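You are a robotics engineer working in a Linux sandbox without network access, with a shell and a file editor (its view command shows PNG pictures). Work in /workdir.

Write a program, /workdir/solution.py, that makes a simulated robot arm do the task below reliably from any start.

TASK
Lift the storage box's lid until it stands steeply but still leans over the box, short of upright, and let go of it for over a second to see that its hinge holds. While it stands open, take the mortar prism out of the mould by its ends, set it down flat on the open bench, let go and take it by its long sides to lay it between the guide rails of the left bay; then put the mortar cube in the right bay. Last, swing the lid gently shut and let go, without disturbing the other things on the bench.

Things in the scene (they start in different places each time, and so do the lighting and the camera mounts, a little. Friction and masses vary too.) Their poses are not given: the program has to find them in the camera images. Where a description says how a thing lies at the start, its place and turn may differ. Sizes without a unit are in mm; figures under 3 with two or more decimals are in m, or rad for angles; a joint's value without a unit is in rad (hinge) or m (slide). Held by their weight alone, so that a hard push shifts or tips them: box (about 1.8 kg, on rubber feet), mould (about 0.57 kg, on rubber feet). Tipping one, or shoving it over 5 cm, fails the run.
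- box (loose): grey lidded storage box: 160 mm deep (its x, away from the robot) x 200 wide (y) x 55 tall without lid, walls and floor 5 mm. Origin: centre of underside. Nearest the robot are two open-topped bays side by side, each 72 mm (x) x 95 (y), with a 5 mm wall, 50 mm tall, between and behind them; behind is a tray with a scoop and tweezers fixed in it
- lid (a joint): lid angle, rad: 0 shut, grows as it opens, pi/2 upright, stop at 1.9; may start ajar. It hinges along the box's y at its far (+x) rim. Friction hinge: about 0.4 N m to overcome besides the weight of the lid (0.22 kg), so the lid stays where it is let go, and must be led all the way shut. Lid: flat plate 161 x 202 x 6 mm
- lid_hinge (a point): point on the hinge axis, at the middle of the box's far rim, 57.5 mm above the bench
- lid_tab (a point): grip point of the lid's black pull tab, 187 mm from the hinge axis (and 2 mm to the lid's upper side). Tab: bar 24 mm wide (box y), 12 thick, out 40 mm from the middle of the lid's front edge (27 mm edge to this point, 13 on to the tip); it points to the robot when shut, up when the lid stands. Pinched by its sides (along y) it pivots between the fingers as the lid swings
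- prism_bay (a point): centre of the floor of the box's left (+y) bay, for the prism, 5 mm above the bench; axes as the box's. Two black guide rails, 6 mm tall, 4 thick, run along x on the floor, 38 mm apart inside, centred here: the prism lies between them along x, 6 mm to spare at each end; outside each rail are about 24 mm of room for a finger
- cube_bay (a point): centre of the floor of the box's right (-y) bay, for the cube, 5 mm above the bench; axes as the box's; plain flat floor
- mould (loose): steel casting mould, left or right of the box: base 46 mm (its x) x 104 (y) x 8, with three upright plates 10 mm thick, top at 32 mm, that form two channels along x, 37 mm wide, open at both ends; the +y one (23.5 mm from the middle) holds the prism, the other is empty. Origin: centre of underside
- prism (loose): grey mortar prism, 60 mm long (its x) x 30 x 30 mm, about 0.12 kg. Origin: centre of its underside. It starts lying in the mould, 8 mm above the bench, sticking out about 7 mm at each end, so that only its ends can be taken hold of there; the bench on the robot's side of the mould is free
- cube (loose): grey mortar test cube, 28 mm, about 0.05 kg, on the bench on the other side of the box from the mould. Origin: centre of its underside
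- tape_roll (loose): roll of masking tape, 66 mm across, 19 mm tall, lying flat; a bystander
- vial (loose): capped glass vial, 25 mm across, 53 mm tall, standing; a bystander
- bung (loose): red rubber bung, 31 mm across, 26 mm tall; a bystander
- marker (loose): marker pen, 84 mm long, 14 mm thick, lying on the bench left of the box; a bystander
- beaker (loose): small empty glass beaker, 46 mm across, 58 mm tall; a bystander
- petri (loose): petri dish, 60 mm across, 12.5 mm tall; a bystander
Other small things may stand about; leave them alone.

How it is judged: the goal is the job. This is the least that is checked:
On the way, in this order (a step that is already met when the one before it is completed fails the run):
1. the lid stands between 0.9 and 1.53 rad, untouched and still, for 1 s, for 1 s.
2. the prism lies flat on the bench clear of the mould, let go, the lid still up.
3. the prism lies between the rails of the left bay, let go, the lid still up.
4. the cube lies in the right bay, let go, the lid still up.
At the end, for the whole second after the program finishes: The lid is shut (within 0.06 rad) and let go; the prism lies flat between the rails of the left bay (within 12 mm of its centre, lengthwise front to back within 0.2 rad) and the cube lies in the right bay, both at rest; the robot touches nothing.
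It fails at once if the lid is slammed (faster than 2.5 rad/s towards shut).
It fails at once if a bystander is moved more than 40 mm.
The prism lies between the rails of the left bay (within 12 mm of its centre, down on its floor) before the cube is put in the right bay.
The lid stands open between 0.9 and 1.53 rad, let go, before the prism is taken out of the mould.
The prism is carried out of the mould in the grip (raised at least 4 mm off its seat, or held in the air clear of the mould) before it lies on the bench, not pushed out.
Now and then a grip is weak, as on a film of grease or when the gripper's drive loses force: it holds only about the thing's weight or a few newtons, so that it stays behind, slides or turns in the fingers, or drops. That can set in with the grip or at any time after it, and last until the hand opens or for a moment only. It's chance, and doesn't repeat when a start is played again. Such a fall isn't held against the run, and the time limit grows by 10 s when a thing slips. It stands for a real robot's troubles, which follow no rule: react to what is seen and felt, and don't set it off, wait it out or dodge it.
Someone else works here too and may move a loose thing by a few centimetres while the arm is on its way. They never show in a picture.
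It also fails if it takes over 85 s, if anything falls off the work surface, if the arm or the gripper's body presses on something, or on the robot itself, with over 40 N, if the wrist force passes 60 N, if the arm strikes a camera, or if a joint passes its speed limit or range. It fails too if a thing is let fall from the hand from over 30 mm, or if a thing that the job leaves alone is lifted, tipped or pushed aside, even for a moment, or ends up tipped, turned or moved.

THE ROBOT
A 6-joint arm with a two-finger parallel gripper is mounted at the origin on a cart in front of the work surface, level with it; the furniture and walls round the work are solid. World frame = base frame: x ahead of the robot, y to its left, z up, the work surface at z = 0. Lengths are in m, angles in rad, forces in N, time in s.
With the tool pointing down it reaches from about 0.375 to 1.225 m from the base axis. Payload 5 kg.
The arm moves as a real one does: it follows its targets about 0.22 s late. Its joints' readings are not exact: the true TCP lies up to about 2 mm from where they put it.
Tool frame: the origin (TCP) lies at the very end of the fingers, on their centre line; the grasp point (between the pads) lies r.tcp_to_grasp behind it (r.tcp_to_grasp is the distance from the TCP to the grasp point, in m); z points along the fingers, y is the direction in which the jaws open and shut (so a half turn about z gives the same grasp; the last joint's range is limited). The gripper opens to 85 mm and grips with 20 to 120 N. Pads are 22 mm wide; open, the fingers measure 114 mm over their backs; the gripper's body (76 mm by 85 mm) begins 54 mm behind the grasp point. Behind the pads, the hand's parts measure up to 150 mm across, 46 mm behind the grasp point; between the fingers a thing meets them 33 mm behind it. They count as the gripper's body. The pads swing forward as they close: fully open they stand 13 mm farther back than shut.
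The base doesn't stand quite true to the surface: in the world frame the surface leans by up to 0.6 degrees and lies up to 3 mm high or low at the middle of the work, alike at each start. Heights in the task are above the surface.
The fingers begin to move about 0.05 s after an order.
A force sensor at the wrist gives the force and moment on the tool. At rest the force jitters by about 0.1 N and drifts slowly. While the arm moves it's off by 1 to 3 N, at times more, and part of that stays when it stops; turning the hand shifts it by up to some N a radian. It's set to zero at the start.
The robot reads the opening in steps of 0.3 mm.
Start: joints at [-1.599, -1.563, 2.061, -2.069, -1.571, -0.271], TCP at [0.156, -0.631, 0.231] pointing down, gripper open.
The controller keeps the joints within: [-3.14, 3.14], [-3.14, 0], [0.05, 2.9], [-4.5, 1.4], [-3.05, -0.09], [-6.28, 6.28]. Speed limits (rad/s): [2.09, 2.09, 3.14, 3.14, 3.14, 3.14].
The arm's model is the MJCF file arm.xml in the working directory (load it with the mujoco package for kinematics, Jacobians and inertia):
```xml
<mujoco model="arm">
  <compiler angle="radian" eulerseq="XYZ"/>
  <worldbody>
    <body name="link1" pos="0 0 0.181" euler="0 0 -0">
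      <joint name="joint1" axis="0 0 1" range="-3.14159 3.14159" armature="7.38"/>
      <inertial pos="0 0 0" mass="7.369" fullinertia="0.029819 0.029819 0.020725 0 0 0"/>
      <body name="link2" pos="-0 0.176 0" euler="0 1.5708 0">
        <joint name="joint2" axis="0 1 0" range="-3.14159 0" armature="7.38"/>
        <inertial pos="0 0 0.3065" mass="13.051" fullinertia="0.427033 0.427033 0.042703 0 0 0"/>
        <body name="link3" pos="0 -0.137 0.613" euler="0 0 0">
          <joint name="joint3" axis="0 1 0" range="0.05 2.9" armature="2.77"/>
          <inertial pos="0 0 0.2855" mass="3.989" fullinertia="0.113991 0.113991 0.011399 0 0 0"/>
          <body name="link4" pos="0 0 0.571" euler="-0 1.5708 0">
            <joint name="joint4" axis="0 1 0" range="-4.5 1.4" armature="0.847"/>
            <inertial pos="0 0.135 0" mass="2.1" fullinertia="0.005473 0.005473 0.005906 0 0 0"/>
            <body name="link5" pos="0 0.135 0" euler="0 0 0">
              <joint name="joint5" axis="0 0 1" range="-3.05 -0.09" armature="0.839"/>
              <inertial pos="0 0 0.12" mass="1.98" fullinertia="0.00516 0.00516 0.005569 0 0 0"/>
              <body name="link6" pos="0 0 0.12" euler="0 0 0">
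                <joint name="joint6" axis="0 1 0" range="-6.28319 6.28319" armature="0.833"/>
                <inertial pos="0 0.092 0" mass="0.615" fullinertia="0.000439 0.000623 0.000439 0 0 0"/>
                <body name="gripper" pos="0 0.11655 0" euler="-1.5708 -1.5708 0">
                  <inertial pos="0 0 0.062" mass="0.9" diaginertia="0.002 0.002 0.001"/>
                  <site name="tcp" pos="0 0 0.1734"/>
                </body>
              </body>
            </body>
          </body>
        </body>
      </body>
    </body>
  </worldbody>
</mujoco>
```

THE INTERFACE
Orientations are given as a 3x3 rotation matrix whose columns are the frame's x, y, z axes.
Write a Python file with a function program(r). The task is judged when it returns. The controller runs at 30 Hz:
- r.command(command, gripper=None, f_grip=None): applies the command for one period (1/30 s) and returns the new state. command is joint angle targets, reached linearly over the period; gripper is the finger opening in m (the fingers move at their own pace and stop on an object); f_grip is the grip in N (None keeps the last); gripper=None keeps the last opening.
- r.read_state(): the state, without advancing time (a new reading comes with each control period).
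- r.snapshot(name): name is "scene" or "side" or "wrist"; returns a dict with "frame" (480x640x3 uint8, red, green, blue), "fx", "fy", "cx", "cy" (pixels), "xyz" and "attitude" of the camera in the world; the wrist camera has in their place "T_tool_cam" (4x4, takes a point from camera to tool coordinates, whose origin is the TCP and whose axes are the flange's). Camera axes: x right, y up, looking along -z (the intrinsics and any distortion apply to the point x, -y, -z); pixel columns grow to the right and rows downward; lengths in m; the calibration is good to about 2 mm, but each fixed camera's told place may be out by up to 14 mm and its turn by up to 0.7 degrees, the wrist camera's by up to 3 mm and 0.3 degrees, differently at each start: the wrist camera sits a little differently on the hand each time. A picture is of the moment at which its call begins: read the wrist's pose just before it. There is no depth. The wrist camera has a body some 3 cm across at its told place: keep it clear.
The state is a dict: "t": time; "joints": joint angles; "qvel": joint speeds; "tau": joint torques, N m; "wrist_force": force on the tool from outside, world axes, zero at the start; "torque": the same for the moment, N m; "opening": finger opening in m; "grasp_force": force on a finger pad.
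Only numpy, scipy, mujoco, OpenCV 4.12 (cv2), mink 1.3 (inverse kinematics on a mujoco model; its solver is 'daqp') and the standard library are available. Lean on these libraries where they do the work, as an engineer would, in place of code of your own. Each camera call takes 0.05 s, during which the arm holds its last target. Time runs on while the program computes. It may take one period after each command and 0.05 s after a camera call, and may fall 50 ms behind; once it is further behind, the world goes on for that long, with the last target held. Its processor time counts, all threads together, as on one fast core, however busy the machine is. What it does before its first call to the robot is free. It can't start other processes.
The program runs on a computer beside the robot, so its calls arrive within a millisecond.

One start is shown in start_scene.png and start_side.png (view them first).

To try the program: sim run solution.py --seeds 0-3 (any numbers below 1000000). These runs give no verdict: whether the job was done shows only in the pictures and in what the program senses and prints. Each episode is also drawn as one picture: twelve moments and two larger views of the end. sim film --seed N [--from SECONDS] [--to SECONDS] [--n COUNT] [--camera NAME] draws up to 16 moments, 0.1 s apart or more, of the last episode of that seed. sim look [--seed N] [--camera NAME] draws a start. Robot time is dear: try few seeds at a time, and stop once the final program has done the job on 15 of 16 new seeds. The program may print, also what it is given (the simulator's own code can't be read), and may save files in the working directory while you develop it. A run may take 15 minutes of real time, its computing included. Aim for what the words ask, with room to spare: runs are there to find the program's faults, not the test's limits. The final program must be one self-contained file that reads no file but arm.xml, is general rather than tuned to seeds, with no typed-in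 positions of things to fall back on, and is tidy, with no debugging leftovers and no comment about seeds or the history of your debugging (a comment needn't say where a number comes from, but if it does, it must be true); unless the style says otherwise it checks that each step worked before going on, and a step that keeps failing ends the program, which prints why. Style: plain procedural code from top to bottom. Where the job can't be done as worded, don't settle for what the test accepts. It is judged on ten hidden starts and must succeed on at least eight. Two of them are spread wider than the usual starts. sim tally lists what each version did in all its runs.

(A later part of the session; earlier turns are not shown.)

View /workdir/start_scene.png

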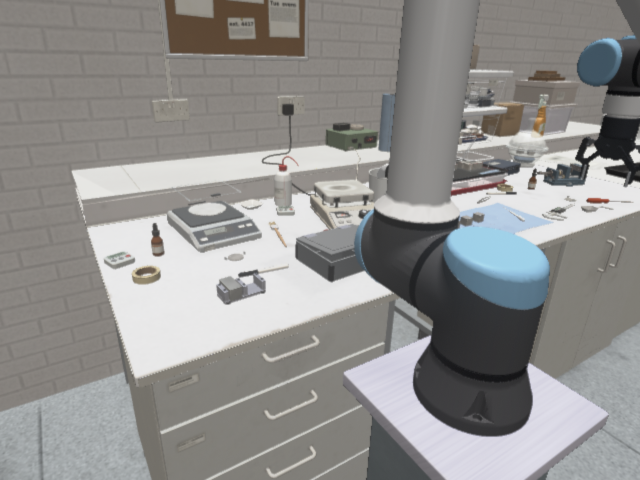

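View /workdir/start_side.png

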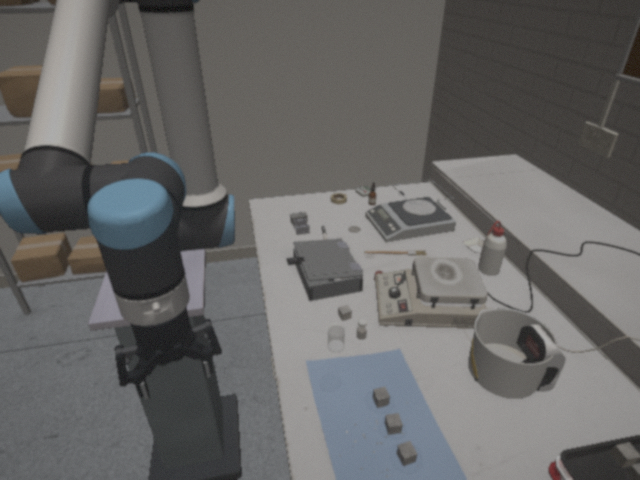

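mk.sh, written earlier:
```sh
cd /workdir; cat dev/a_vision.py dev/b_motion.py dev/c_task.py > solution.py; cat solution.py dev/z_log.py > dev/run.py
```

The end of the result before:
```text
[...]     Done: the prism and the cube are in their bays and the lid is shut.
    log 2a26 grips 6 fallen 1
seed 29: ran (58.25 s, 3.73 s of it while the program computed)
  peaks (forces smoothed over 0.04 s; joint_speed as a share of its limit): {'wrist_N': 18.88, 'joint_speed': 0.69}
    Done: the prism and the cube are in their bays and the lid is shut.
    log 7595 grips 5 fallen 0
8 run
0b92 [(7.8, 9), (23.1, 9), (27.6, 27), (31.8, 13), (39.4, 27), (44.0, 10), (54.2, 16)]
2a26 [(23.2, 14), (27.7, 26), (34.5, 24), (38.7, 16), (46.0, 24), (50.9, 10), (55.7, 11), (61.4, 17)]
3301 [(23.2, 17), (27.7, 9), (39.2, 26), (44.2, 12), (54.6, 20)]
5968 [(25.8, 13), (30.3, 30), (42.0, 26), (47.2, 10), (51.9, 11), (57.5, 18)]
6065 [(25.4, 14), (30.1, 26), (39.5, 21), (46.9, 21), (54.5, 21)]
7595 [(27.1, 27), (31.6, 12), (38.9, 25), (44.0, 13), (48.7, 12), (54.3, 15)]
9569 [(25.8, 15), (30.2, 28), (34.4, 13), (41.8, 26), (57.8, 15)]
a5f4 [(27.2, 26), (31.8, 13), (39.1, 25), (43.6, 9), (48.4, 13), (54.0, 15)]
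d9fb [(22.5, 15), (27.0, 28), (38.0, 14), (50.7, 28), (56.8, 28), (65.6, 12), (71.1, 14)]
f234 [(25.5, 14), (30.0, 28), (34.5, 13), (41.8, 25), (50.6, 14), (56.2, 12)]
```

```bash
cd /workdir; python - <<'E'
import sys;sys.path.insert(0,'dev');from ed import rep
rep('c','corners = out_of(frame([0, 0, 0], *pose[3:]), CORNERS * brick.size / 2)','outline = edge_points([(frame(pose[:3], *pose[3:]), brick.size / 2)], 0.002)[0]')
rep('c','''            opening = min(np.ptp(corners @ [-np.sin(yaw), np.cos(yaw), 0]) + spare, FULL_OPENING)
''','''            tips = frame(np.r_[pose[:2], height + rise], yaw)
            spanned = into(tips, outline[outline[:, 2] > height + rise])[:, 1]
            opening = min(np.ptp(spanned) + spare, FULL_OPENING)
''')
rep('c','out_of(frame(np.r_[pose[:2], height], yaw), [slide, 0, rise])','out_of(tips, [slide, (spanned.min() + spanned.max()) / 2, 0])')
rep('c','''                return later
''','''                print(f"The lid stands by itself at {later[4]:.2f} rad.")
                return later
''')
rep('c','''            box = later
''','''            box = later
        print("The lid does not stand open yet.")
''')
rep('c','''box[4] < 0.05:
            return
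''','''box[4] < 0.05:
            return
        print("The lid is not shut yet.")
''')
rep('c','''    place = np.r_[bot.hand[:2], scene.box[2]]
''','''    print(f"The {brick.name} is not where it should be; looking for it.")
    place = np.r_[bot.hand[:2], scene.box[2]]
''')
rep('c','''        if on_open_bench(scene, prism):
''','''        if on_open_bench(scene, prism):
            print("The prism lies on the open bench.")
''')
rep('c','''            scene.stowed += brick.model(pose)
''','''            print(f"The {brick.name} lies in its bay.")
            scene.stowed += brick.model(pose)
''')
rep('c','"Done: the prism and the cube are in their bays and the lid is shut."','"The lid is shut: done."')
rep('a','''on the robot's side.
"""''','''on the robot's side. A brick is the prism or the cube.
"""''')
rep('c','''PRISM = SimpleNamespace(''','''# play: how far off its bay's centre a brick may lie; slow_zone: the height from which it is crept down.
PRISM = SimpleNamespace(''')
E
sh dev/mk.sh; (cat dev/run.py; echo "SALT=1;NUM=1;PLANS=[(.06,False,.5,.9),(.03,False,.9,1.3),(.03,False,1.1,2.4),(.028,False,1.1,1.6)]"; cat dev/inj.py) > dev/drop.py; sim run dev/drop.py --seeds 20 | grep -v -e drawn -e printed; cut -c1-140 data/r_6065.txt | sed -n '/INJECT/,/stow/p'; grep -h -e free_spot -e shut_lid -B0 data/r_*.txt | grep free; wc -l solution.py; sed -n '/- finding things/,$p' solution.py
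```

```text
seed 20: ran (70.53 s, 5.54 s of it while the program computed)
  peaks (forces smoothed over 0.04 s; joint_speed as a share of its limit): {'wrist_N': 22.53, 'joint_speed': 0.69}; upsets: ['box was moved 26 mm at 5.7 s']
    The lid does not stand open yet.
    The lid stands by itself at 1.37 rad.
    The prism lies on the open bench.
    inject (np.float64(0.03), np.False_) 47
    The prism is not where it should be; looking for it.
    The prism lies in its bay.
    The cube lies in its bay.
    The lid is shut: done.
    log 6065 grips 6 fallen 1
1 run
31.7 INJECT (np.float64(0.03), np.False_) [0.4713 0.0642 0.0837 0.0129]
34.2   #13 prism [ 0.4724  0.0513  0.0255  0.0099 -0.0274 -0.4486] [0.98 0.67 0.67 0.65]
34.2 find_again [ 0.4724  0.0513  0.0255  0.0099 -0.0274 -0.4486] None
34.2 lies_in_bay False
34.2 choose_grip [0.4724 0.0533 0.0271 0.0099] 0.040 0.003
36.6   #14 prism [ 0.4712  0.0509  0.0244  0.0047 -0.0283 -0.4527] [1.   0.56 0.39 0.  ]
40.8 touch_down False hand [0.4712 0.0528 0.0259 0.0047] op 0.0403 gf 0.0
41.0 close_hand True hand [0.4712 0.0528 0.0259 0.0047] op 0.0326 gf 23.2
42.0   inhand [-0.0011  0.0011  0.0031  0.     -0.0441  0.    ] 0.495
42.0   inhand [ 0.0009 -0.0005 -0.0014  0.     -0.1535  0.    ] 0.382
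42.0   inhand [-0.008  -0.001   0.0083  0.      0.285   0.    ] 0.116
42.0   inhand [-0.0011  0.0011  0.0031  0.     -0.0441  0.    ] 0.495
42.0   inhand [ 0.0005  0.002   0.0007  0.     -0.141   0.    ] 0.336
42.0   inhand [ 0.0006  0.0015  0.0017  0.     -0.1569  0.    ] 0.245
42.0   inhand [ 0.0015 -0.0007  0.0038  0.     -0.1544  0.    ] 0.373
42.0   inhand [-0.0025  0.0024  0.0048  0.      0.0469  0.    ] 0.340
42.0   inhand [ 0.0009  0.0028  0.0012  0.     -0.028   0.    ] 0.474
42.0   inhand [ 0.0003  0.0024  0.0033  0.     -0.2624  0.    ] 0.508
42.0   inhand [ 0.0016  0.0022  0.0014  0.     -0.3593  0.    ] 0.278
42.0   inhand [ 0.0022 -0.0003  0.0081  0.     -0.1981  0.    ] 0.343
42.0   inhand [ 0.001   0.002   0.0047  0.     -0.1089  0.    ] 0.330
42.0   inhand [ 0.0009  0.0025  0.0075  0.     -0.0297  0.    ] 0.453
42.0   inhand [ 0.0009  0.0029  0.0068  0.     -0.2676  0.    ] 0.376
42.0   inhand [ 0.0034  0.0009  0.0021  0.     -0.3512  0.    ] 0.176
42.0   #15 box_model [0.5098 0.0148 0.0014 0.0176 1.3746 0.    ] 0.480 | 0.36 0.25 0.19
44.3 back_off None hand [0.4707 0.0639 0.0266 0.0149] op 0.0326 gf 23.3
44.3 touch_down True hand [0.4707 0.0639 0.0266 0.0149] op 0.0326 gf 23.3
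46.5   #16 box_model [0.5108 0.0141 0.0016 0.0127 1.3752 0.    ] 0.846 | 0.84 0.81 0.75
46.5   #16 prism [0.4713 0.0643 0.0215 0.0256 0.     0.    ] [0.72 0.62 0.58 0.35]
46.5 lies_in_bay True
46.5 stow None
19.5 free_spot [ 0.4044 -0.1757 -0.0013] 1.393
19.8 free_spot [ 0.4018 -0.1507 -0.0013] 1.881
19.2 free_spot [ 0.3844 -0.0736 -0.0003] 0.609
22.0 free_spot [ 0.3866 -0.1645 -0.0011] 0.590
21.8 free_spot [0.4043 0.3625 0.0046] -1.220
19.2 free_spot [ 0.401  -0.1571 -0.0019] 1.510
21.8 free_spot [ 0.3904 -0.2136  0.0006] 0.491
19.3 free_spot [ 0.3996 -0.2193 -0.001 ] 1.385
18.7 free_spot [ 0.4579 -0.0782  0.0011] 1.305
22.1 free_spot [ 0.4062  0.3363 -0.0007] -1.272
1048 solution.py
# ---------------------------------------------------------------- finding things

GOOD_BOX, GOOD_MOULD, GOOD_BRICK = 0.45, 0.42, 0.52     # least share of edges seen for a match
TRIES = 4


def survey(bot):
    """Find the box and the mould from high over the bench."""
    move(bot, np.array([0.45, 0.0, 0.60, 0.0]))
    view = look(bot)
    ahead = np.array([view.eye[0] + 0.18, view.eye[1], 0, 0, 0, 0])
    box, quality = locate(view, box_model, varied(ahead, np.arange(-0.8, 0.81, 0.1), (0.0, 0.2, 0.45)),
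                          (0.18, 0.27), 0.009, [0.02, 0.02, 0.003, 0.2, 0.2, 0])[0]
    if quality < GOOD_BOX:
        raise RuntimeError("the box is not to be seen")
    scene = SimpleNamespace(box=box, mould=None, bench=bench_extent(view), overview=view, stowed=[], tints={})
    sides = [beside(scene, side) for side in (1, -1)]
    fits = [find_mould(view, scene, middle, 0.23, 0.9, 0.004) for middle in sides]
    if abs(fits[0][1] - fits[1][1]) < 0.12:      # no clear winner: take a closer look at each side
        fits = [find_mould(view_from_above(bot, box, middle), scene, middle, 0.2, 1.5, 0.004) for middle in sides]
    scene.mould, quality = max(fits, key=lambda fit: fit[1])
    if quality < GOOD_MOULD:
        raise RuntimeError("the mould is not to be seen")
    return scene


def beside(scene, side):
    """The middle of the stretch of bench to search on the left (1) or right (-1) of the box."""
    x, y, _ = (scene.bench - scene.box[:3]).T
    stretch = scene.bench[(np.abs(x + 0.06) < 0.2) & (np.abs(side * y - 0.29) < 0.19)]
    return np.r_[stretch.mean(axis=0)[:2], scene.box[2], 0, 0, 0]


def fixtures(scene):
    return box_model(scene.box) + mould_model(scene.mould) + scene.stowed


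def find_mould(view, scene, guess, reach, turn, step):
    """The best match for the mould with the prism in it, and its quality."""
    box = box_model(scene.box)[:6]
    guesses = varied(guess, np.arange(-turn, turn + 0.01, 25 * step))
    return locate(unexplained(view, scene.bench, box), filled_mould_model, guesses, (reach, reach), step,
                  [0.02, 0.02, 0.002, 0.2, 0, 0], box, count=6)[0]


def view_box(bot, box):
    """Look at the box from above; returns its pose with the lid angle, and the view."""
    spot = within_reach(np.r_[out_of(level_frame(box), [0, 0, VIEW_HEIGHT]), box[3]])
    travel(bot, box, spot, min(VIEW_HEIGHT, tab_grip(box)[2] + 0.07))
    view = look(bot)
    for reach, turns, tilts in ((0.008, [0.0], np.arange(-0.12, 0.1, 0.03)),
                                (0.048, np.arange(-0.2, 0.21, 0.05), np.arange(-0.36, 0.37, 0.04))):
        guesses = [guess for guess in varied(box, turns, tilts) if guess[4] > -0.1]
        found, quality = locate(view, box_model, guesses, (reach, reach), 0.004, [0.02, 0.02, 0.003, 0.2, 0.2, 0])[0]
        if quality > GOOD_BOX + 0.3:
            break
    if quality < GOOD_BOX:
        raise RuntimeError("lost sight of the box")
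    return found, view


def recheck_box(view, box):
    """The box's place in a close view, in case it has been moved; None if it is not recognised."""
    slack = [0.02, 0.02, 0, 0.2, 0, 0]
    unmoved, unmoved_quality = refine(view, box_model, box, slack)
    found, quality = locate(view, box_model, varied(box, np.arange(-0.2, 0.21, 0.04)), (0.045, 0.045), 0.003, slack)[0]
    if max(quality, unmoved_quality) < 0.5 * GOOD_BOX:
        return None
    return found if quality > unmoved_quality + 0.05 else unmoved


def shifted(a, b, distance=0.006):
    return np.hypot(*(a - b)[:2]) > distance or abs(a[3] - b[3]) > 0.12


def view_from_above(bot, box, place, yaw=0.0):
    bot.opening = FULL_OPENING
    spot = out_of(frame(np.r_[place[:2], VIEW_HEIGHT], yaw), [-0.04, 0, 0])
    travel(bot, box, within_reach(np.r_[spot, yaw]), VIEW_HEIGHT)
    return look(bot)


def mortar_tint(view, brick, pose, others):
    """The hue of a brick's top at that pose; None unless it is plain and grey, on a ground that is grey too."""
    (T, half), = brick.model(pose)
    grid = np.array(list(product(np.linspace(-1, 1, 12), np.linspace(-1, 1, 12), [1])))
    shades = []
    for spread in (0.72, 2.2):
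        points = out_of(T, grid * half * [spread, spread, 1])
        index = pixel_index(view, *project(view, points[unhidden(view, points, others)]).T)
        shades.append(view.log.reshape(-1, 3)[index[view.free.take(index) > 0]])
    top, around = shades
    if min(len(top), len(around)) < 30 or top.mean(axis=1).std() > 0.12:
        return None
    tint = top.mean(axis=0) - top.mean()
    return tint if np.ptp(tint) < 0.3 and np.ptp(np.median(around, axis=0) - tint) < 0.25 else None


def match_brick(view, scene, brick, guesses, reach, step, slack, count, least_quality):
    """The pose near the guesses that best fits a brick's edges and its colour; None if none does."""
    others = fixtures(scene)
    rest = unexplained(view, scene.bench, others)
    best, best_quality = None, least_quality
    # What hides a brick at the middle of a wide search need not hide it elsewhere.
    for proposal in propose(rest, brick.model, guesses, (reach, reach), step, count, others if reach < 0.05 else []):
        pose, quality = refine(rest, brick.model, proposal, slack, others)
        tint = mortar_tint(view, brick, pose, others)
        floating = pose[2] - scene.box[2] > 0.035 and gap_to(others, pose[:3]) > 0.012
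        if tint is not None and not floating:
            quality -= 3 * max(0.0, np.ptp(tint - scene.tints.get(brick.name, tint)) - 0.025)
            if quality > best_quality:
                best, best_quality = pose, quality
    return best


def find_brick(view, scene, brick, place, reach, fallen=False):
    """Search round a place for the prism or the cube; a fallen one may lie tilted or on top of something."""
    guess = np.r_[place[:2], scene.box[2] + brick.size[2] / 2, 0, 0, 0]
    turns = np.arange(-brick.symmetry / 2, brick.symmetry / 2, 0.12)
    if fallen:
        guesses = [pose + [0, 0, rise, 0, 0, roll] for pose in varied(guess, turns)
                   for rise, roll in ((0.003, 0), (0.01, 0.35), (0.01, -0.35), (0.011, 0.78), (0.03, 0), (0.055, 0))]
        return match_brick(view, scene, brick, guesses, reach, 0.003, [0.02, 0.02, 0.01, 0.2, 0.4, 0.4], 24, GOOD_BRICK)
    return match_brick(view, scene, brick, varied(guess, turns), reach, 0.0025,
                       [0.02, 0.02, 0.002, 0.2, 0, 0], 12, GOOD_BRICK + 0.15)


def recheck_brick(view, scene, brick, pose, reach):
    """A brick's pose near where it should be; None if it is not there."""
    tilt = 0.2 if pose[4:].any() else 0.0
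    return match_brick(view, scene, brick, varied(pose, np.arange(-0.4, 0.41, 0.08)), reach, 0.0015,
                       [0.02, 0.02, 0.001 + tilt / 20, 0.2, tilt, tilt], 4, GOOD_BRICK)


# ---------------------------------------------------------------- the lid

TAB_WIDTH = 0.024
TAB_DEPTH = 0.013          # from the tab's grip point down to the finger tips
LID_OPEN = 1.43
LID_STANDS = (1.30, 1.49)  # leans over the box, yet leaves the hand room over the bays


def tab_grip(box):
    return np.r_[out_of(lid_frame(box), [-TAB_RADIUS, 0, 0.002]) - [0, 0, TAB_DEPTH], box[3]]


def swing_lid(bot, box, angle):
    """Pinch the tab, lead the lid to the angle and let go.

    Returns the box as it should now be, and whether the lid was felt to come down on the rim."""
    bot.opening = 0.055
    travel(bot, box, tab_grip(box) + [0, 0, 0.045, 0], tab_grip(box)[2] + 0.045)
    found = recheck_box(look(bot), box)
    if found is None or shifted(found, box):
        return box if found is None else found, False
    box, seated = found, False
    if move(bot, tab_grip(box), pace=0.6, force_limit=8.0) and close_hand(bot, TAB_WIDTH, 20.0):
        rest, start, give = felt(bot, 4), box[4], np.zeros(3)
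        count = round((0.7 + 1.7 * abs(angle - start)) / PERIOD)
        for u in np.arange(1, count + 1) / count:
            box[4] = start + (max(angle, min(start, 0.025)) - start) * u * u * (3 - 2 * u)
            # Yield along the lid and along its hinge, so as not to drag the box.
            axes = lid_frame(box)[:3, :3]
            load = (felt(bot) - rest) @ axes * [1, 1, 0]
            give = np.clip(give + 2e-5 * np.clip(load - np.clip(load, -2.5, 2.5), -12, 12), -0.007, 0.007)
            tick(bot, tab_grip(box) + np.r_[axes @ give, 0])
            if lost_hold(bot) or np.linalg.norm(felt(bot) - rest) > 30:
                break
        settle(bot)
        if angle == 0 and box[4] < 0.03:
            seated = touch_down(bot, bot.hand[2] - 0.005, 0.014, 5.0)
            box[4] = 0.0
    let_go(bot, 0.050)
    return box, seated


def open_lid(bot, box):
    box, _ = view_box(bot, box)
    for _ in range(TRIES):
        box, _ = view_box(bot, swing_lid(bot, box, LID_OPEN)[0])
        if LID_STANDS[0] < box[4] < LID_STANDS[1]:
            pause(bot, 1.1)
            later, _ = view_box(bot, box)
            if abs(later[4] - box[4]) < 0.03:
                print(f"The lid stands by itself at {later[4]:.2f} rad.")
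                return later
            box = later
        print("The lid does not stand open yet.")
    raise RuntimeError("the lid would not stand open")


def shut_lid(bot, box):
    for _ in range(TRIES):
        box, seated = swing_lid(bot, box, 0.0)
        box, _ = view_box(bot, box)
        if seated and box[4] < 0.05:
            return
        print("The lid is not shut yet.")
    raise RuntimeError("the lid would not shut")


# ---------------------------------------------------------------- the prism and the cube

# play: how far off its bay's centre a brick may lie; slow_zone: the height from which it is crept down.
PRISM = SimpleNamespace(name="prism", model=prism_model, size=PRISM_SIZE, symmetry=np.pi, bay=PRISM_BAY,
                        play=np.array([0.009, 0.0055]), slow_zone=0.008)
CUBE = SimpleNamespace(name="cube", model=cube_model, size=CUBE_SIZE, symmetry=np.pi / 2, bay=CUBE_BAY,
                       play=np.array([0.025, 0.036]), slow_zone=0.004)
GRIP_HEIGHT = 0.012        # of the finger tips above a brick's underside: clears the rails
SQUEEZE = 25.0
YAW_RANGE = 2.5


def choose_grip(pose, brick, by_ends, liked_yaw, obstacles, room):
    """Of the grips that fit a brick, the one with most space: hand pose, opening and that space."""
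    width = brick.size[0 if by_ends else 1]
    height = pose[2] - brick.size[2] / 2 + GRIP_HEIGHT - tip_setback(width)
    yaws = pose[3] + by_ends * np.pi / 2 + brick.symmetry * np.arange(-4, 5)
    outline = edge_points([(frame(pose[:3], *pose[3:]), brick.size / 2)], 0.002)[0]
    most = brick.size[1 if by_ends else 0] / 2 - 0.008
    centred = [(spare, 0.0, 0.0) for spare in (0.025, 0.016, 0.008)]
    cramped = list(product((0.01, 0.004), [0.005], most * np.array([0, -0.5, 0.5, -1, 1])))
    options = []
    for styles in (centred, cramped):
        for (spare, rise, slide), yaw in product(styles, yaws[np.abs(yaws) < YAW_RANGE]):
            tips = frame(np.r_[pose[:2], height + rise], yaw)
            spanned = into(tips, outline[outline[:, 2] > height + rise])[:, 1]
            opening = min(np.ptp(spanned) + spare, FULL_OPENING)
            points = np.vstack([hand_points(opening), finger_points((opening + width) / 2), finger_points(width)])
            hand = np.r_[out_of(tips, [slide, (spanned.min() + spanned.max()) / 2, 0]), yaw]
            space = seen = min(0.02, clearance([hand + [0, 0, dz, 0] for dz in (0, 0.03, 0.06)], points, obstacles))
            if room:
                # The higher up the fingers, the fewer things on the bench are tall enough to matter.
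                fingers = finger_points(opening)
                seen = min(space, (0.7 * room(out_of(tool_frame(hand), fingers)) - 0.2 * fingers[:, 2]).min())
            merit = min(seen, spare / 2) + 0.5 * seen + 3 * min(space, 0.005)
            cost = 0.3 * rise + 0.15 * abs(slide) + 0.002 * abs(yaw - liked_yaw)
            options.append((merit - cost, hand, opening, space))
        best = max(options, key=lambda option: option[0])
        if best[3] > 0.005:
            break
    return best[1:]


def in_mould(scene, prism):
    offset = into(level_frame(scene.mould), prism[:3])
    return abs(offset[0]) < 0.03 and abs(offset[1]) < 0.04 and offset[2] < 0.034


def on_open_bench(scene, prism):
    outline = edge_points(prism_model(prism), 0.01)[0]
    flat = prism[2] - scene.box[2] < 0.021 and np.abs(prism[4:]).max() < 0.12
    return flat and gap_to(mould_model(scene.mould), outline).min() > 0.025 and gap_to(box_model(scene.box), prism[:3]) > 0


def pick_up(bot, scene, brick, pose, room, by_ends=False):
    """Check a brick's place from close above and grip it; returns its centre in the hand's level frame, or None."""
    seated = brick is PRISM and in_mould(scene, pose)
    # Gripping by the ends, the camera is best on the side away from the box.
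    liked_yaw = -0.5 * np.sign(pose[1] - scene.box[1]) if by_ends else scene.box[3]
    for _ in range(TRIES):
        grip, bot.opening, space = choose_grip(pose, brick, by_ends, liked_yaw, fixtures(scene), room)
        travel(bot, scene.box, grip + [0, 0, 0.045 if space > 0.008 else 0.06, 0], grip[2] + 0.065)
        view, expected = look(bot), pose
        if seated:
            mould, quality = find_mould(view, scene, scene.mould, 0.05, 0.4, 0.002)
            if quality > GOOD_MOULD:
                centre = out_of(level_frame(mould), into(level_frame(scene.mould), pose[:3]))
                pose, scene.mould = np.r_[centre, (pose + mould - scene.mould)[3:]], mould
        pose = recheck_brick(view, scene, brick, pose, 0.012 if seated else 0.045)
        if pose is None:
            return None
        if shifted(pose, expected):
            continue
        scene.tints.setdefault(brick.name, mortar_tint(view, brick, pose, fixtures(scene)))
        grip += (pose - expected)[:4] * [1, 1, pose[4:].any(), 1]
        opening = bot.opening
        open_hand(bot, opening)
        if space > 0.004 and not pose[4:].any():
            move(bot, grip, pace=0.5, force_limit=6.0)
        else:      # cramped or tilted: feel the way down
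            move(bot, at_height(grip, max(grip[2] + 0.03, scene.box[2] + 0.058)), pace=0.5, force_limit=6.0)
            touch_down(bot, grip[2], 0.0, 5.0)
        if bot.hand[2] < grip[2] + 0.008 and close_hand(bot, brick.size[0 if by_ends else 1], SQUEEZE):
            return into(level_frame(bot.hand), pose[:3])
        let_go(bot, opening)
        return None
    return None


def check_hold(view, bot, brick, held, across=False):
    """See how a brick now sits in the hand, and mask it out of the view; returns its centre and tilt."""
    hand = measured_hand(bot)
    guess = np.r_[out_of(level_frame(hand), held), hand[3] + across * np.pi / 2, 0, 0]
    slack = [0.005, 0.005, 0.003, 0] + ([0, 0.2] if across else [0.2, 0])
    pose, quality = refine(view, brick.model, guess, slack, radii=(16, 10, 6, 3))
    if quality < 0.7:
        starts = [guess - [0, 0, drop, 0, 0, 0] + tilt * np.eye(6)[5 if across else 4]
                  for drop, tilt in product((0.0, 0.006, 0.012), (-0.5, -0.25, 0.0, 0.25, 0.5))]
        pose, quality = max((refine(view, brick.model, start, slack, radii=(16, 10, 6, 3)) for start in starts),
                            key=lambda fit: fit[1])
    if quality < GOOD_BRICK:
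        pose = guess
    mask_out(view, brick.model(pose))
    x, _, z = into(level_frame(hand), pose[:3])
    return np.array([x, 0, z if z < held[2] - 0.004 else held[2]]), np.abs(pose[4:]).max()


def set_down(bot, hand, opening, slow_zone):
    """Lower what is held towards a hand pose until it rests, and let go; False if it is stopped well short."""
    arrived = move(bot, at_height(hand, bot.hand[2]), hand + [0, 0, slow_zone, 0], pace=0.5, force_limit=7.0)
    if not arrived and not lost_hold(bot) and bot.hand[2] > hand[2] + 0.022:
        return False
    touch_down(bot, hand[2], 0.006, 2.0)
    let_go(bot, opening)
    return True


def free_spot(scene, room, yaw):
    """A place on the open bench before the mould, and a turn of the hand, with space to grip the prism either way."""
    start = seated_prism(scene.mould)[:3]
    near = start[:2] - [0.10, 0]
    spots = near + np.array(list(product(np.arange(-0.14, 0.141, 0.007), repeat=2)))
    spots = np.c_[spots, np.full(len(spots), scene.mould[2])]
    local = into(level_frame(scene.box), spots)
    clear_of_lid = (np.abs(local[:, 1]) > 0.19) | (local[:, 0] < -0.06)
    spots = spots[clear_of_lid & (np.hypot(*spots.T[:2]) > NEAREST_REACH + 0.01) & (room(spots) > 0.03)
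                  & (gap_to(mould_model(scene.mould), spots) > 0.06)]
    if not len(spots):
        raise RuntimeError("there is no free bench to set the prism down on")
    footprint = edge_points([block(np.eye(4), (-x, x), (-y, y), (0, 0)) for x, y in ((11, 53), (23, 38), (43, 11))], 0.011)[0]
    footprint = np.unique(footprint, axis=0)
    bases = [mould_model(scene.mould)[-1], box_model(scene.box)[-1], box_model(scene.box)[2]]
    way = np.min([room(spots + share * (start - spots)) for share in (0.3, 0.6)], axis=0) - 0.035
    options = []
    for turn in np.arange(-4, 5) * np.pi / 8:
        if abs(yaw + turn) < YAW_RANGE:
            points = spots[:, None] + out_of(frame([0, 0, 0], yaw + turn), footprint)
            space = np.minimum(room(points), gap_to(bases, points)).min(axis=1).clip(max=way)
            merit = np.minimum(space, 0.024) - 0.08 * np.linalg.norm(spots[:, :2] - near, axis=1) - 0.003 * abs(turn)
            options.append((merit.max(), spots[merit.argmax()], yaw + turn))
    return max(options, key=lambda option: option[0])[1:]


def find_again(bot, scene, brick):
    """Look for a brick that is not where it should be, round where the hand is; returns its pose and the room."""
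    print(f"The {brick.name} is not where it should be; looking for it.")
    place = np.r_[bot.hand[:2], scene.box[2]]
    for offset, yaw in (([0, 0, 0], bot.hand[3]), ([0.07, 0.08, 0], 0.0), ([0.07, -0.08, 0], 0.0)):
        view = view_from_above(bot, scene.box, place + offset, yaw)
        if np.hypot(*(scene.mould[:2] - place[:2])) < 0.15:
            update_mould(view, scene)
        pose = find_brick(view, scene, brick, place, 0.15, fallen=True)
        if pose is not None:
            in_box = gap_to(box_model(scene.box)[2:], pose[:3]) == 0
            on_mould = gap_to(mould_model(scene.mould), pose[:3]) == 0
            resting = place[2] + in_box * brick.bay[2] + on_mould * PRISM_SEAT[2] + brick.size[2] / 2
            if pose[2] < resting + (0.005 if np.abs(pose[4:]).max() < 0.1 else 0.0):
                pose = refine(view, brick.model, np.r_[pose[:2], resting, pose[3], 0, 0],
                              [0.02, 0.02, 0, 0.2, 0, 0], fixtures(scene))[0]
            return pose, None if in_box else bench_room(view, brick.model(pose) + mould_model(scene.mould))
    raise RuntimeError(f"the {brick.name} is not to be found")


def update_mould(view, scene):
    mould, quality = find_mould(view, scene, scene.mould, 0.05, 0.375, 0.003)
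    if quality > GOOD_MOULD:
        scene.mould = mould


def unmould_prism(bot, scene):
    """Carry the prism from the mould to the open bench and see that it lies there; returns its pose and the room."""
    view = view_from_above(bot, scene.box, scene.mould[:2] - [0.03, 0])
    update_mould(view, scene)
    prism = seated_prism(scene.mould)
    room = bench = bench_room(view, filled_mould_model(scene.mould))
    for _ in range(TRIES):
        by_ends = in_mould(scene, prism)
        held, prism = pick_up(bot, scene, PRISM, prism, room, by_ends), None
        if held is not None:
            opening = bot.held_width + 0.016
            spot, yaw = free_spot(scene, bench, bot.hand[3])
            laid = np.r_[spot + [0, 0, PRISM_SIZE[2] / 2], yaw + by_ends * np.pi / 2, 0, 0]
            release = np.r_[laid[:3] - [0, 0, held[2]], yaw]
            if travel(bot, scene.box, release + [0, 0, 0.044, 0], max(release[2] + 0.044, bot.hand[2] + 0.02), pace=0.7):
                seen, tilt = check_hold(look(bot), bot, PRISM, held, by_ends)
                if not set_down(bot, release + [0, 0, held[2] - seen[2], 0], opening, 0.004 + 0.02 * tilt):
                    raise RuntimeError("something is in the way of the prism on the bench")
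                prism = recheck_brick(look(bot), scene, PRISM, laid, 0.03)
            else:
                let_go(bot, opening)
        if prism is None:
            prism, room = find_again(bot, scene, PRISM)
        if on_open_bench(scene, prism):
            print("The prism lies on the open bench.")
            return prism, room
    raise RuntimeError("the prism could not be carried from the mould to the bench")


def lay_in_bay(bot, scene, brick, held):
    """Carry the held brick to its bay and set it down; returns False if it is lost on the way."""
    def over_bay(height):
        centre = np.r_[brick.bay[:2], height + brick.size[2] / 2]
        return np.r_[out_of(level_frame(scene.box), centre - held), scene.box[3]]

    opening = brick.size[1] + 0.008
    for _ in range(TRIES):
        hover = over_bay(CARRY_HEIGHT)
        if not travel(bot, scene.box, hover, hover[2], pace=0.8):
            let_go(bot, opening)
            return False
        view = look(bot)
        held, tilt = check_hold(view, bot, brick, held)
        found = recheck_box(view, scene.box)
        if found is None or shifted(found, scene.box):
            scene.box, _ = view_box(bot, scene.box)
            continue
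        scene.box = (found + scene.box) / 2
        if set_down(bot, over_bay(brick.bay[2]), opening, brick.slow_zone + 0.03 * tilt):
            return True
    raise RuntimeError(f"the {brick.name} could not be lowered into its bay")


def lies_in_bay(box, brick, pose):
    offset = into(level_frame(box), pose[:3]) - brick.bay - [0, 0, brick.size[2] / 2]
    square = brick is CUBE or (abs(wrap(pose[3] - box[3], np.pi)) < 0.16 and np.abs(pose[4:]).max() < 0.12)
    return square and (np.abs(offset[:2]) < brick.play).all() and offset[2] < 0.012


def stow(bot, scene, brick, pose, room):
    """Take a brick by its (long) sides, put it in its bay and see that it lies there."""
    for _ in range(TRIES):
        held, pose = pick_up(bot, scene, brick, pose, room), None
        if held is not None and lay_in_bay(bot, scene, brick, held):
            scene.box, view = view_box(bot, scene.box)
            centre = out_of(level_frame(scene.box), brick.bay + [0, 0, brick.size[2] / 2])
            pose, room = recheck_brick(view, scene, brick, np.r_[centre, scene.box[3], 0, 0], 0.015), None
        if pose is None:
            pose, room = find_again(bot, scene, brick)
        if lies_in_bay(scene.box, brick, pose):
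            print(f"The {brick.name} lies in its bay.")
            scene.stowed += brick.model(pose)
            return
    raise RuntimeError(f"the {brick.name} could not be laid in its bay")


def find_cube(bot, scene):
    """Search the bench across the box from the mould; returns the cube's pose and the room round it."""
    middle = beside(scene, -np.sign(scene.mould[1] - scene.box[1]))[:2]
    places = [middle + offset for offset in ([0, 0], [0.1, 0], [-0.08, 0])]
    glimpse = find_brick(scene.overview, scene, CUBE, middle, 0.22)
    for place in places if glimpse is None else [glimpse] + places:
        view = view_from_above(bot, scene.box, place)
        cube = find_brick(view, scene, CUBE, place, 0.18)
        if cube is not None:
            return cube, bench_room(view, cube_model(cube))
    raise RuntimeError("the cube is not to be seen")


# ---------------------------------------------------------------- the job

def program(r):
    bot = connect(r)
    try:
        scene = survey(bot)
        scene.box = open_lid(bot, scene.box)
        stow(bot, scene, PRISM, *unmould_prism(bot, scene))
        stow(bot, scene, CUBE, *find_cube(bot, scene))
        shut_lid(bot, scene.box)
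        print("The lid is shut: done.")
    except RuntimeError as reason:
        print("Stopped:", reason)
```

```bash
cd /workdir; python - <<'E'
import sys;sys.path.insert(0,'dev');from ed import rep
rep('c','slow_zone=0.004','slow_zone=0.007');rep('c','0.004 + 0.02 * tilt','0.006 + 0.02 * tilt')
rep('c','def shifted(a, b, distance=0.006):\n    return np.hypot(*(a - b)[:2]) > distance','def shifted(a, b):\n    return np.hypot(*(a - b)[:2]) > 0.006')
E
sh dev/mk.sh; cat > dev/t11.py <<'E'
import sys,pickle,glob,re;sys.path.insert(0,'.')
from solution import *
np.set_printoptions(precision=3,suppress=True,linewidth=200)
R=[];E=[]
for f in glob.glob('data/r_*.pkl')+glob.glob('data/old/*.pkl'):
    L=pickle.load(open(f,'rb'));T=L['txt'];box=None
    for j,t in enumerate(T):
        m=re.search(r'#(\d+) (\w+) \[(.*?)\] \[?([\d.]+)',t)
        if not m:continue
        p=np.array(m[3].split(),float)
        if m[2]=='box_model':box=p
        if m[2][:4] not in('pris','cube') or float(m[4])<.9:continue
        b=PRISM if m[2][0]=='p' else CUBE;v=make_view(*L['shots'][int(m[1])][0]);(F,h),=b.model(p);g=np.array(list(product(np.linspace(-1,1,12),np.linspace(-1,1,12),[1])));S=[]
        for s in(.72,2.2):
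            P=out_of(F,g*h*[s,s,1]);i=pixel_index(v,*project(v,P[unhidden(v,P,box_model(box))]).T);S.append(v.log.reshape(-1,3)[i[v.free.take(i)>0]])
        t_=S[0].mean(0);R.append([S[0].mean(1).std(),np.ptp(t_),np.ptp(np.median(S[1],0)-t_),len(S[0]),len(S[1])])
        if b is PRISM and 'lies_in_bay True' in T[j+1]:E.append(np.r_[(into(level_frame(box),p[:3])-b.bay)[:2]*1e3,p[3]-box[3]])
print(len(R));print(np.percentile(R,[0,50,95,99,100],axis=0));print(len(E),np.percentile(E,[0,50,100],axis=0))
E
python dev/t11.py; python -m pyflakes solution.py
```

```text
214
[[ nan  nan  nan   0.   0.]
 [ nan  nan  nan 144. 135.]
 [ nan  nan  nan 144. 144.]
 [ nan  nan  nan 144. 144.]
 [ nan  nan  nan 144. 144.]]
23 [[-1.38  -2.035 -0.054]
 [ 0.117  0.279  0.008]
 [ 1.285  1.155  0.041]]
/workdir/dev/t11.py:16: RuntimeWarning: Mean of empty slice.
  t_=S[0].mean(0);R.append([S[0].mean(1).std(),np.ptp(t_),np.ptp(np.median(S[1],0)-t_),len(S[0]),len(S[1])])
numpy/_core/_methods.py:136: RuntimeWarning: invalid value encountered in divide
  ret = um.true_divide(
numpy/_core/_methods.py:222: RuntimeWarning: Degrees of freedom <= 0 for slice
  ret = _var(a, axis=axis, dtype=dtype, out=out, ddof=ddof,
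numpy/_core/_methods.py:180: RuntimeWarning: invalid value encountered in divide
  arrmean = um.true_divide(arrmean, div, out=arrmean,
numpy/_core/_methods.py:214: RuntimeWarning: invalid value encountered in divide
  ret = ret.dtype.type(ret / rcount)
numpy/_core/fromnumeric.py:3860: RuntimeWarning: Mean of empty slice.
  return _methods._mean(a, axis=axis, dtype=dtype,
```

```bash
cd /workdir; sed -i 's/np.percentile(R/np.nanpercentile(R/' dev/t11.py; python dev/t11.py 2>/dev/null
```

```text
214
[[  0.002   0.002   0.001   0.      0.   ]
 [  0.026   0.042   0.033 144.    135.   ]
 [  0.04    0.076   0.108 144.    144.   ]
 [  0.054   0.11    0.143 144.    144.   ]
 [  0.056   0.126   0.162 144.    144.   ]]
23 [[-1.38  -2.035 -0.054]
 [ 0.117  0.279  0.008]
 [ 1.285  1.155  0.041]]
```

```bash
cd /workdir; sim run solution.py --seeds 100-107 > data/f1.txt; grep -v -e printed -e "lies in its" -e "open bench" data/f1.txt | sed 's/peaks.*limit)//'
```

```text
seed 100: ran (58.33 s, 4.15 s of it while the program computed)
  : {'wrist_N': 22.97, 'joint_speed': 0.69}
    The lid stands by itself at 1.38 rad.
    The lid is shut: done.
seed 101: ran (58.39 s, 3.98 s of it while the program computed)
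  : {'wrist_N': 19.16, 'joint_speed': 0.69}
    The lid stands by itself at 1.37 rad.
    The lid is shut: done.
seed 102: ran (61.83 s, 4.18 s of it while the program computed)
  : {'wrist_N': 23.42, 'joint_speed': 0.69}; upsets: ['box was moved 26 mm at 5.9 s']
    The lid does not stand open yet.
    The lid stands by itself at 1.38 rad.
    The lid is shut: done.
seed 103: ran (61.22 s, 4.7 s of it while the program computed)
  : {'wrist_N': 23.42, 'joint_speed': 0.69}; upsets: ['box was moved 18 mm at 6.2 s']
    The lid does not stand open yet.
    The lid stands by itself at 1.38 rad.
    The lid is shut: done.
seed 104: ran (58.2 s, 4.12 s of it while the program computed)
  : {'wrist_N': 21.55, 'joint_speed': 0.69}
    The lid stands by itself at 1.37 rad.
    The lid is shut: done.
seed 105: ran (61.51 s, 4.22 s of it while the program computed)
  : {'wrist_N': 18.75, 'joint_speed': 0.69}; upsets: ['box was moved 29 mm at 5.9 s']
    The lid does not stand open yet.
    The lid stands by itself at 1.36 rad.
    The lid is shut: done.
seed 106: ran (58.72 s, 3.93 s of it while the program computed)
  : {'wrist_N': 17.97, 'joint_speed': 0.69}
    The lid stands by itself at 1.38 rad.
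    The lid is shut: done.
seed 107: ran (59.89 s, 4.41 s of it while the program computed)
  : {'wrist_N': 20.98, 'joint_speed': 0.69}
    The lid stands by itself at 1.38 rad.
    The lid is shut: done.
seed 100 drawn, picture: /workdir/pics/film_53_100.png
seed 101 drawn, picture: /workdir/pics/film_53_101.png
seed 102 drawn, picture: /workdir/pics/film_53_102.png
seed 103 drawn, picture: /workdir/pics/film_53_103.png
seed 104 drawn, picture: /workdir/pics/film_53_104.png
seed 105 drawn, picture: /workdir/pics/film_53_105.png
seed 106 drawn, picture: /workdir/pics/film_53_106.png
seed 107 drawn, picture: /workdir/pics/film_53_107.png
8 run
```

```bash
cd /workdir; sim run solution.py --seeds 108-115 > data/f2.txt; grep -v -e printed -e "lies in its" -e "open bench" -e drawn data/f2.txt | sed 's/peaks.*limit)//'; sim film --seed 100 --from 10 --to 57 --n 16 --camera wrist
```

```text
seed 108: ran (69.04 s, 5.06 s of it while the program computed)
  : {'wrist_N': 19.29, 'joint_speed': 0.69}; upsets: ['box was moved 27 mm at 6.0 s']
    The lid does not stand open yet.
    The lid stands by itself at 1.38 rad.
    The cube is not where it should be; looking for it.
    The lid is shut: done.
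seed 109: ran (59.45 s, 4.07 s of it while the program computed)
  : {'wrist_N': 21.15, 'joint_speed': 0.69}
    The lid stands by itself at 1.38 rad.
    The lid is shut: done.
seed 110: ran (58.43 s, 4.21 s of it while the program computed)
  : {'wrist_N': 19.77, 'joint_speed': 0.69}
    The lid stands by itself at 1.38 rad.
    The lid is shut: done.
seed 111: ran (69.65 s, 4.83 s of it while the program computed)
  : {'wrist_N': 19.53, 'joint_speed': 0.69}
    The lid stands by itself at 1.38 rad.
    The cube is not where it should be; looking for it.
    The lid is shut: done.
seed 112: ran (59.48 s, 4.03 s of it while the program computed)
  : {'wrist_N': 23.07, 'joint_speed': 0.69}
    The lid stands by itself at 1.37 rad.
    The lid is shut: done.
seed 113: ran (58.83 s, 4.08 s of it while the program computed)
  : {'wrist_N': 21.89, 'joint_speed': 0.69}
    The lid stands by itself at 1.37 rad.
    The lid is shut: done.
seed 114: ran (65.63 s, 5.38 s of it while the program computed)
  : {'wrist_N': 20.93, 'joint_speed': 0.69}
    The lid stands by itself at 1.38 rad.
    The prism is not where it should be; looking for it.
    The lid is shut: done.
seed 115: ran (58.0 s, 4.05 s of it while the program computed)
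  : {'wrist_N': 16.74, 'joint_speed': 0.69}
    The lid stands by itself at 1.38 rad.
    The lid is shut: done.
8 run
picture: /workdir/pics/part_0_100.png
```

```bash
cd /workdir; cp pics/part_0_100.png data/seq.png; python - <<'E'
import re,subprocess,cv2,numpy as np
t=open('data/f1.txt').read()+open('data/f2.txt').read();I=[]
for s,T in re.findall(r'seed (\d+): ran \(([\d.]+)',t):
    a=float(T)-11.6
    o=subprocess.run(f'sim film --seed {s} --from {a:.1f} --to {a+.2:.1f} --n 1 --camera wrist',shell=True,capture_output=True,text=True).stdout
    A=cv2.imread(o.split()[-1]);B=cv2.imread(re.search(rf'seed {s} drawn, picture: (\S+)',t)[1])[675:,:600]
    I.append(np.hstack([cv2.resize(A,(300,225),interpolation=cv2.INTER_AREA),cv2.resize(B,(200,225),interpolation=cv2.INTER_AREA)]))
print(A.shape);cv2.imwrite('data/m.png',np.vstack([np.hstack(I[i:i+4]) for i in range(0,16,4)]))
E
sim tally | tail -40; grep -n -i -e seed -e debug -e "open(" solution.py
```

View /workdir/data/m.png

View /workdir/data/seq.png

```text
(450, 1200, 3)
version 1, dev/p0.py: 1 runs, on seeds 0; peak wrist force 0 N, highest fall 0 mm, largest shift of a thing to be left alone 0 mm
version 2, dev/p1.py: 8 runs, on seeds 0-7; peak wrist force 2 N, highest fall 0 mm, largest shift of a thing to be left alone 0 mm
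version 3, dev/run.py: 1 runs, on seeds 0; peak wrist force 34 N, highest fall 47 mm, largest shift of a thing to be left alone 0 mm
version 4, dev/run.py: 4 runs, on seeds 0-3; peak wrist force 41 N, highest fall 0 mm, largest shift of a thing to be left alone 0 mm
version 5, dev/run.py: 8 runs, on seeds 4-11; peak wrist force 24 N, highest fall 0 mm, largest shift of a thing to be left alone 0 mm
version 6, dev/drop.py: 6 runs, on seeds 12-17; peak wrist force 23 N, highest fall 54 mm, largest shift of a thing to be left alone 0 mm
version 7, dev/drop.py: 6 runs, on seeds 12,14,18-21; peak wrist force 49 N, highest fall 51 mm, largest shift of a thing to be left alone 0 mm
version 8, dev/drop.py: 2 runs, on seeds 12,20; peak wrist force 20 N, highest fall 51 mm, largest shift of a thing to be left alone 0 mm
version 9, dev/run.py: 8 runs, on seeds 22-29; peak wrist force 24 N, highest fall 0 mm, largest shift of a thing to be left alone 0 mm
version 10, dev/drop.py: 1 runs, on seeds 20; peak wrist force 22 N, highest fall 36 mm, largest shift of a thing to be left alone 0 mm
version 11, solution.py as it stands: 16 runs, on seeds 100-115; peak wrist force 23 N, highest fall 0 mm, largest shift of a thing to be left alone 0 mm
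```

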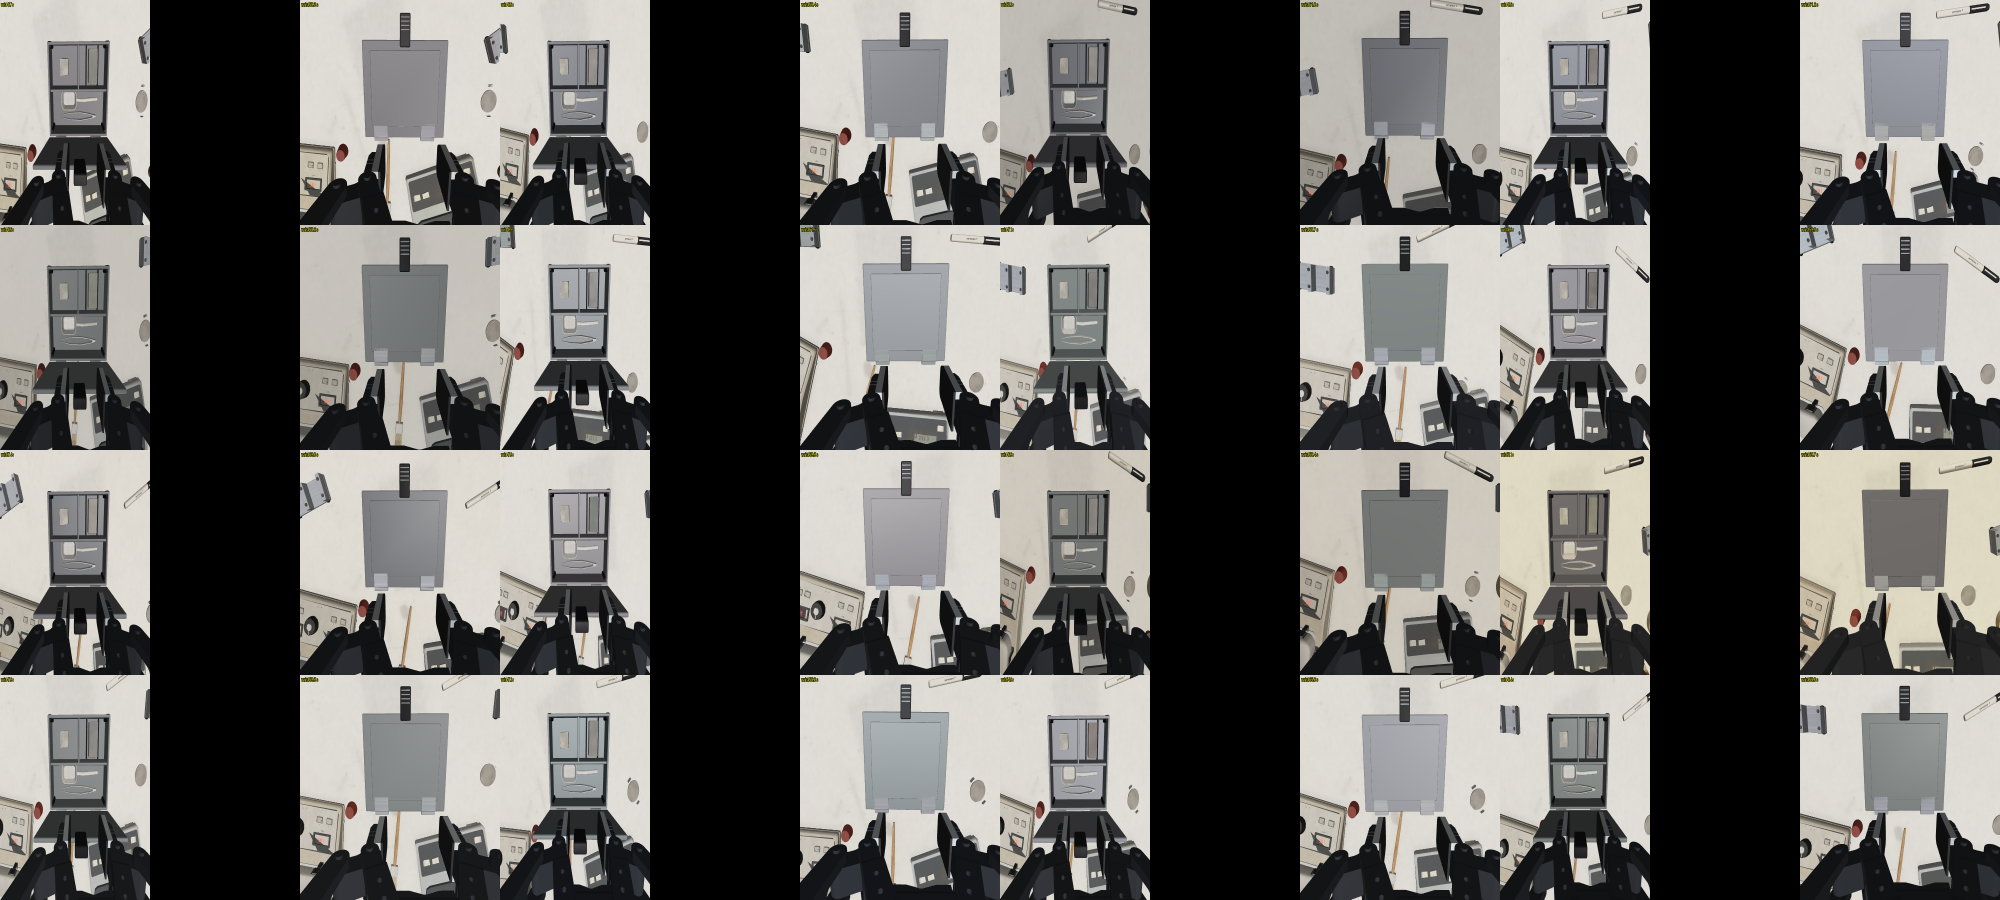

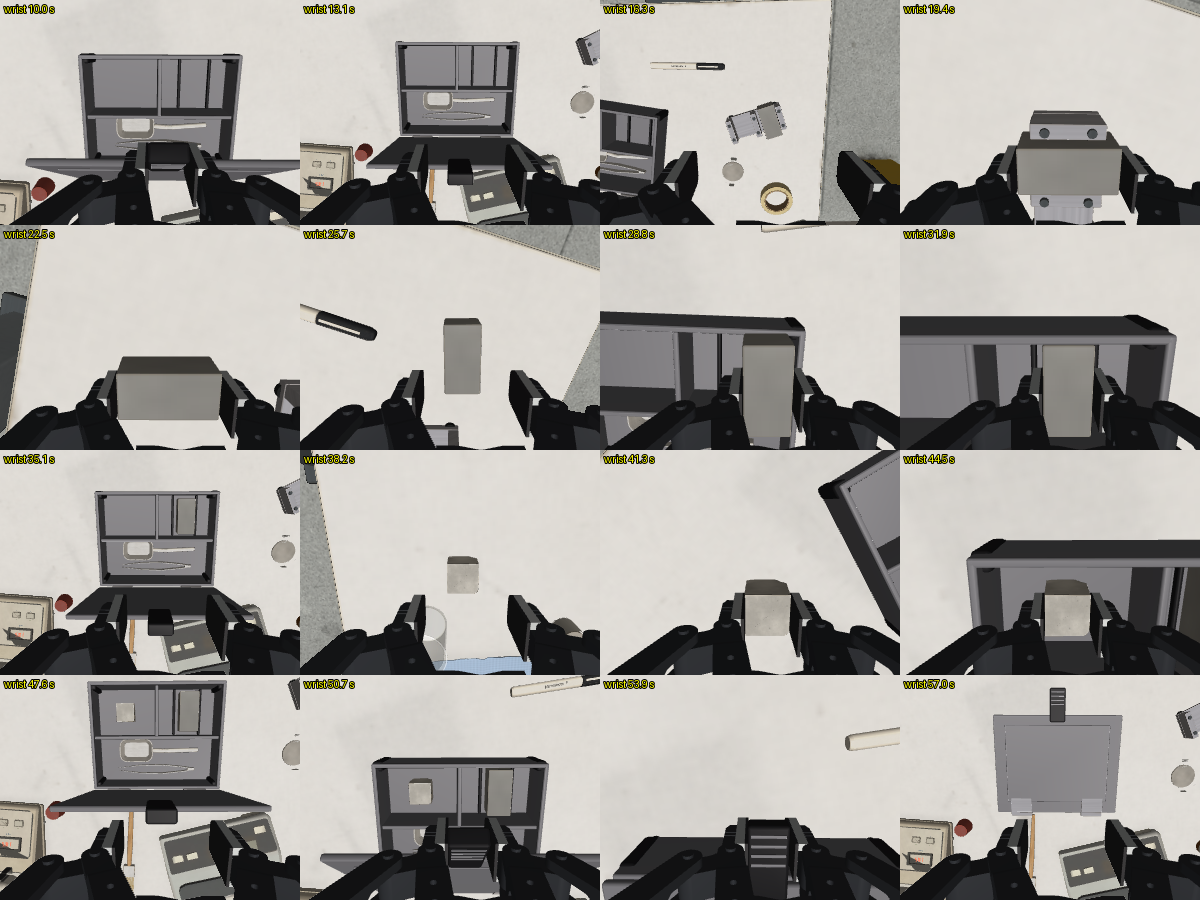

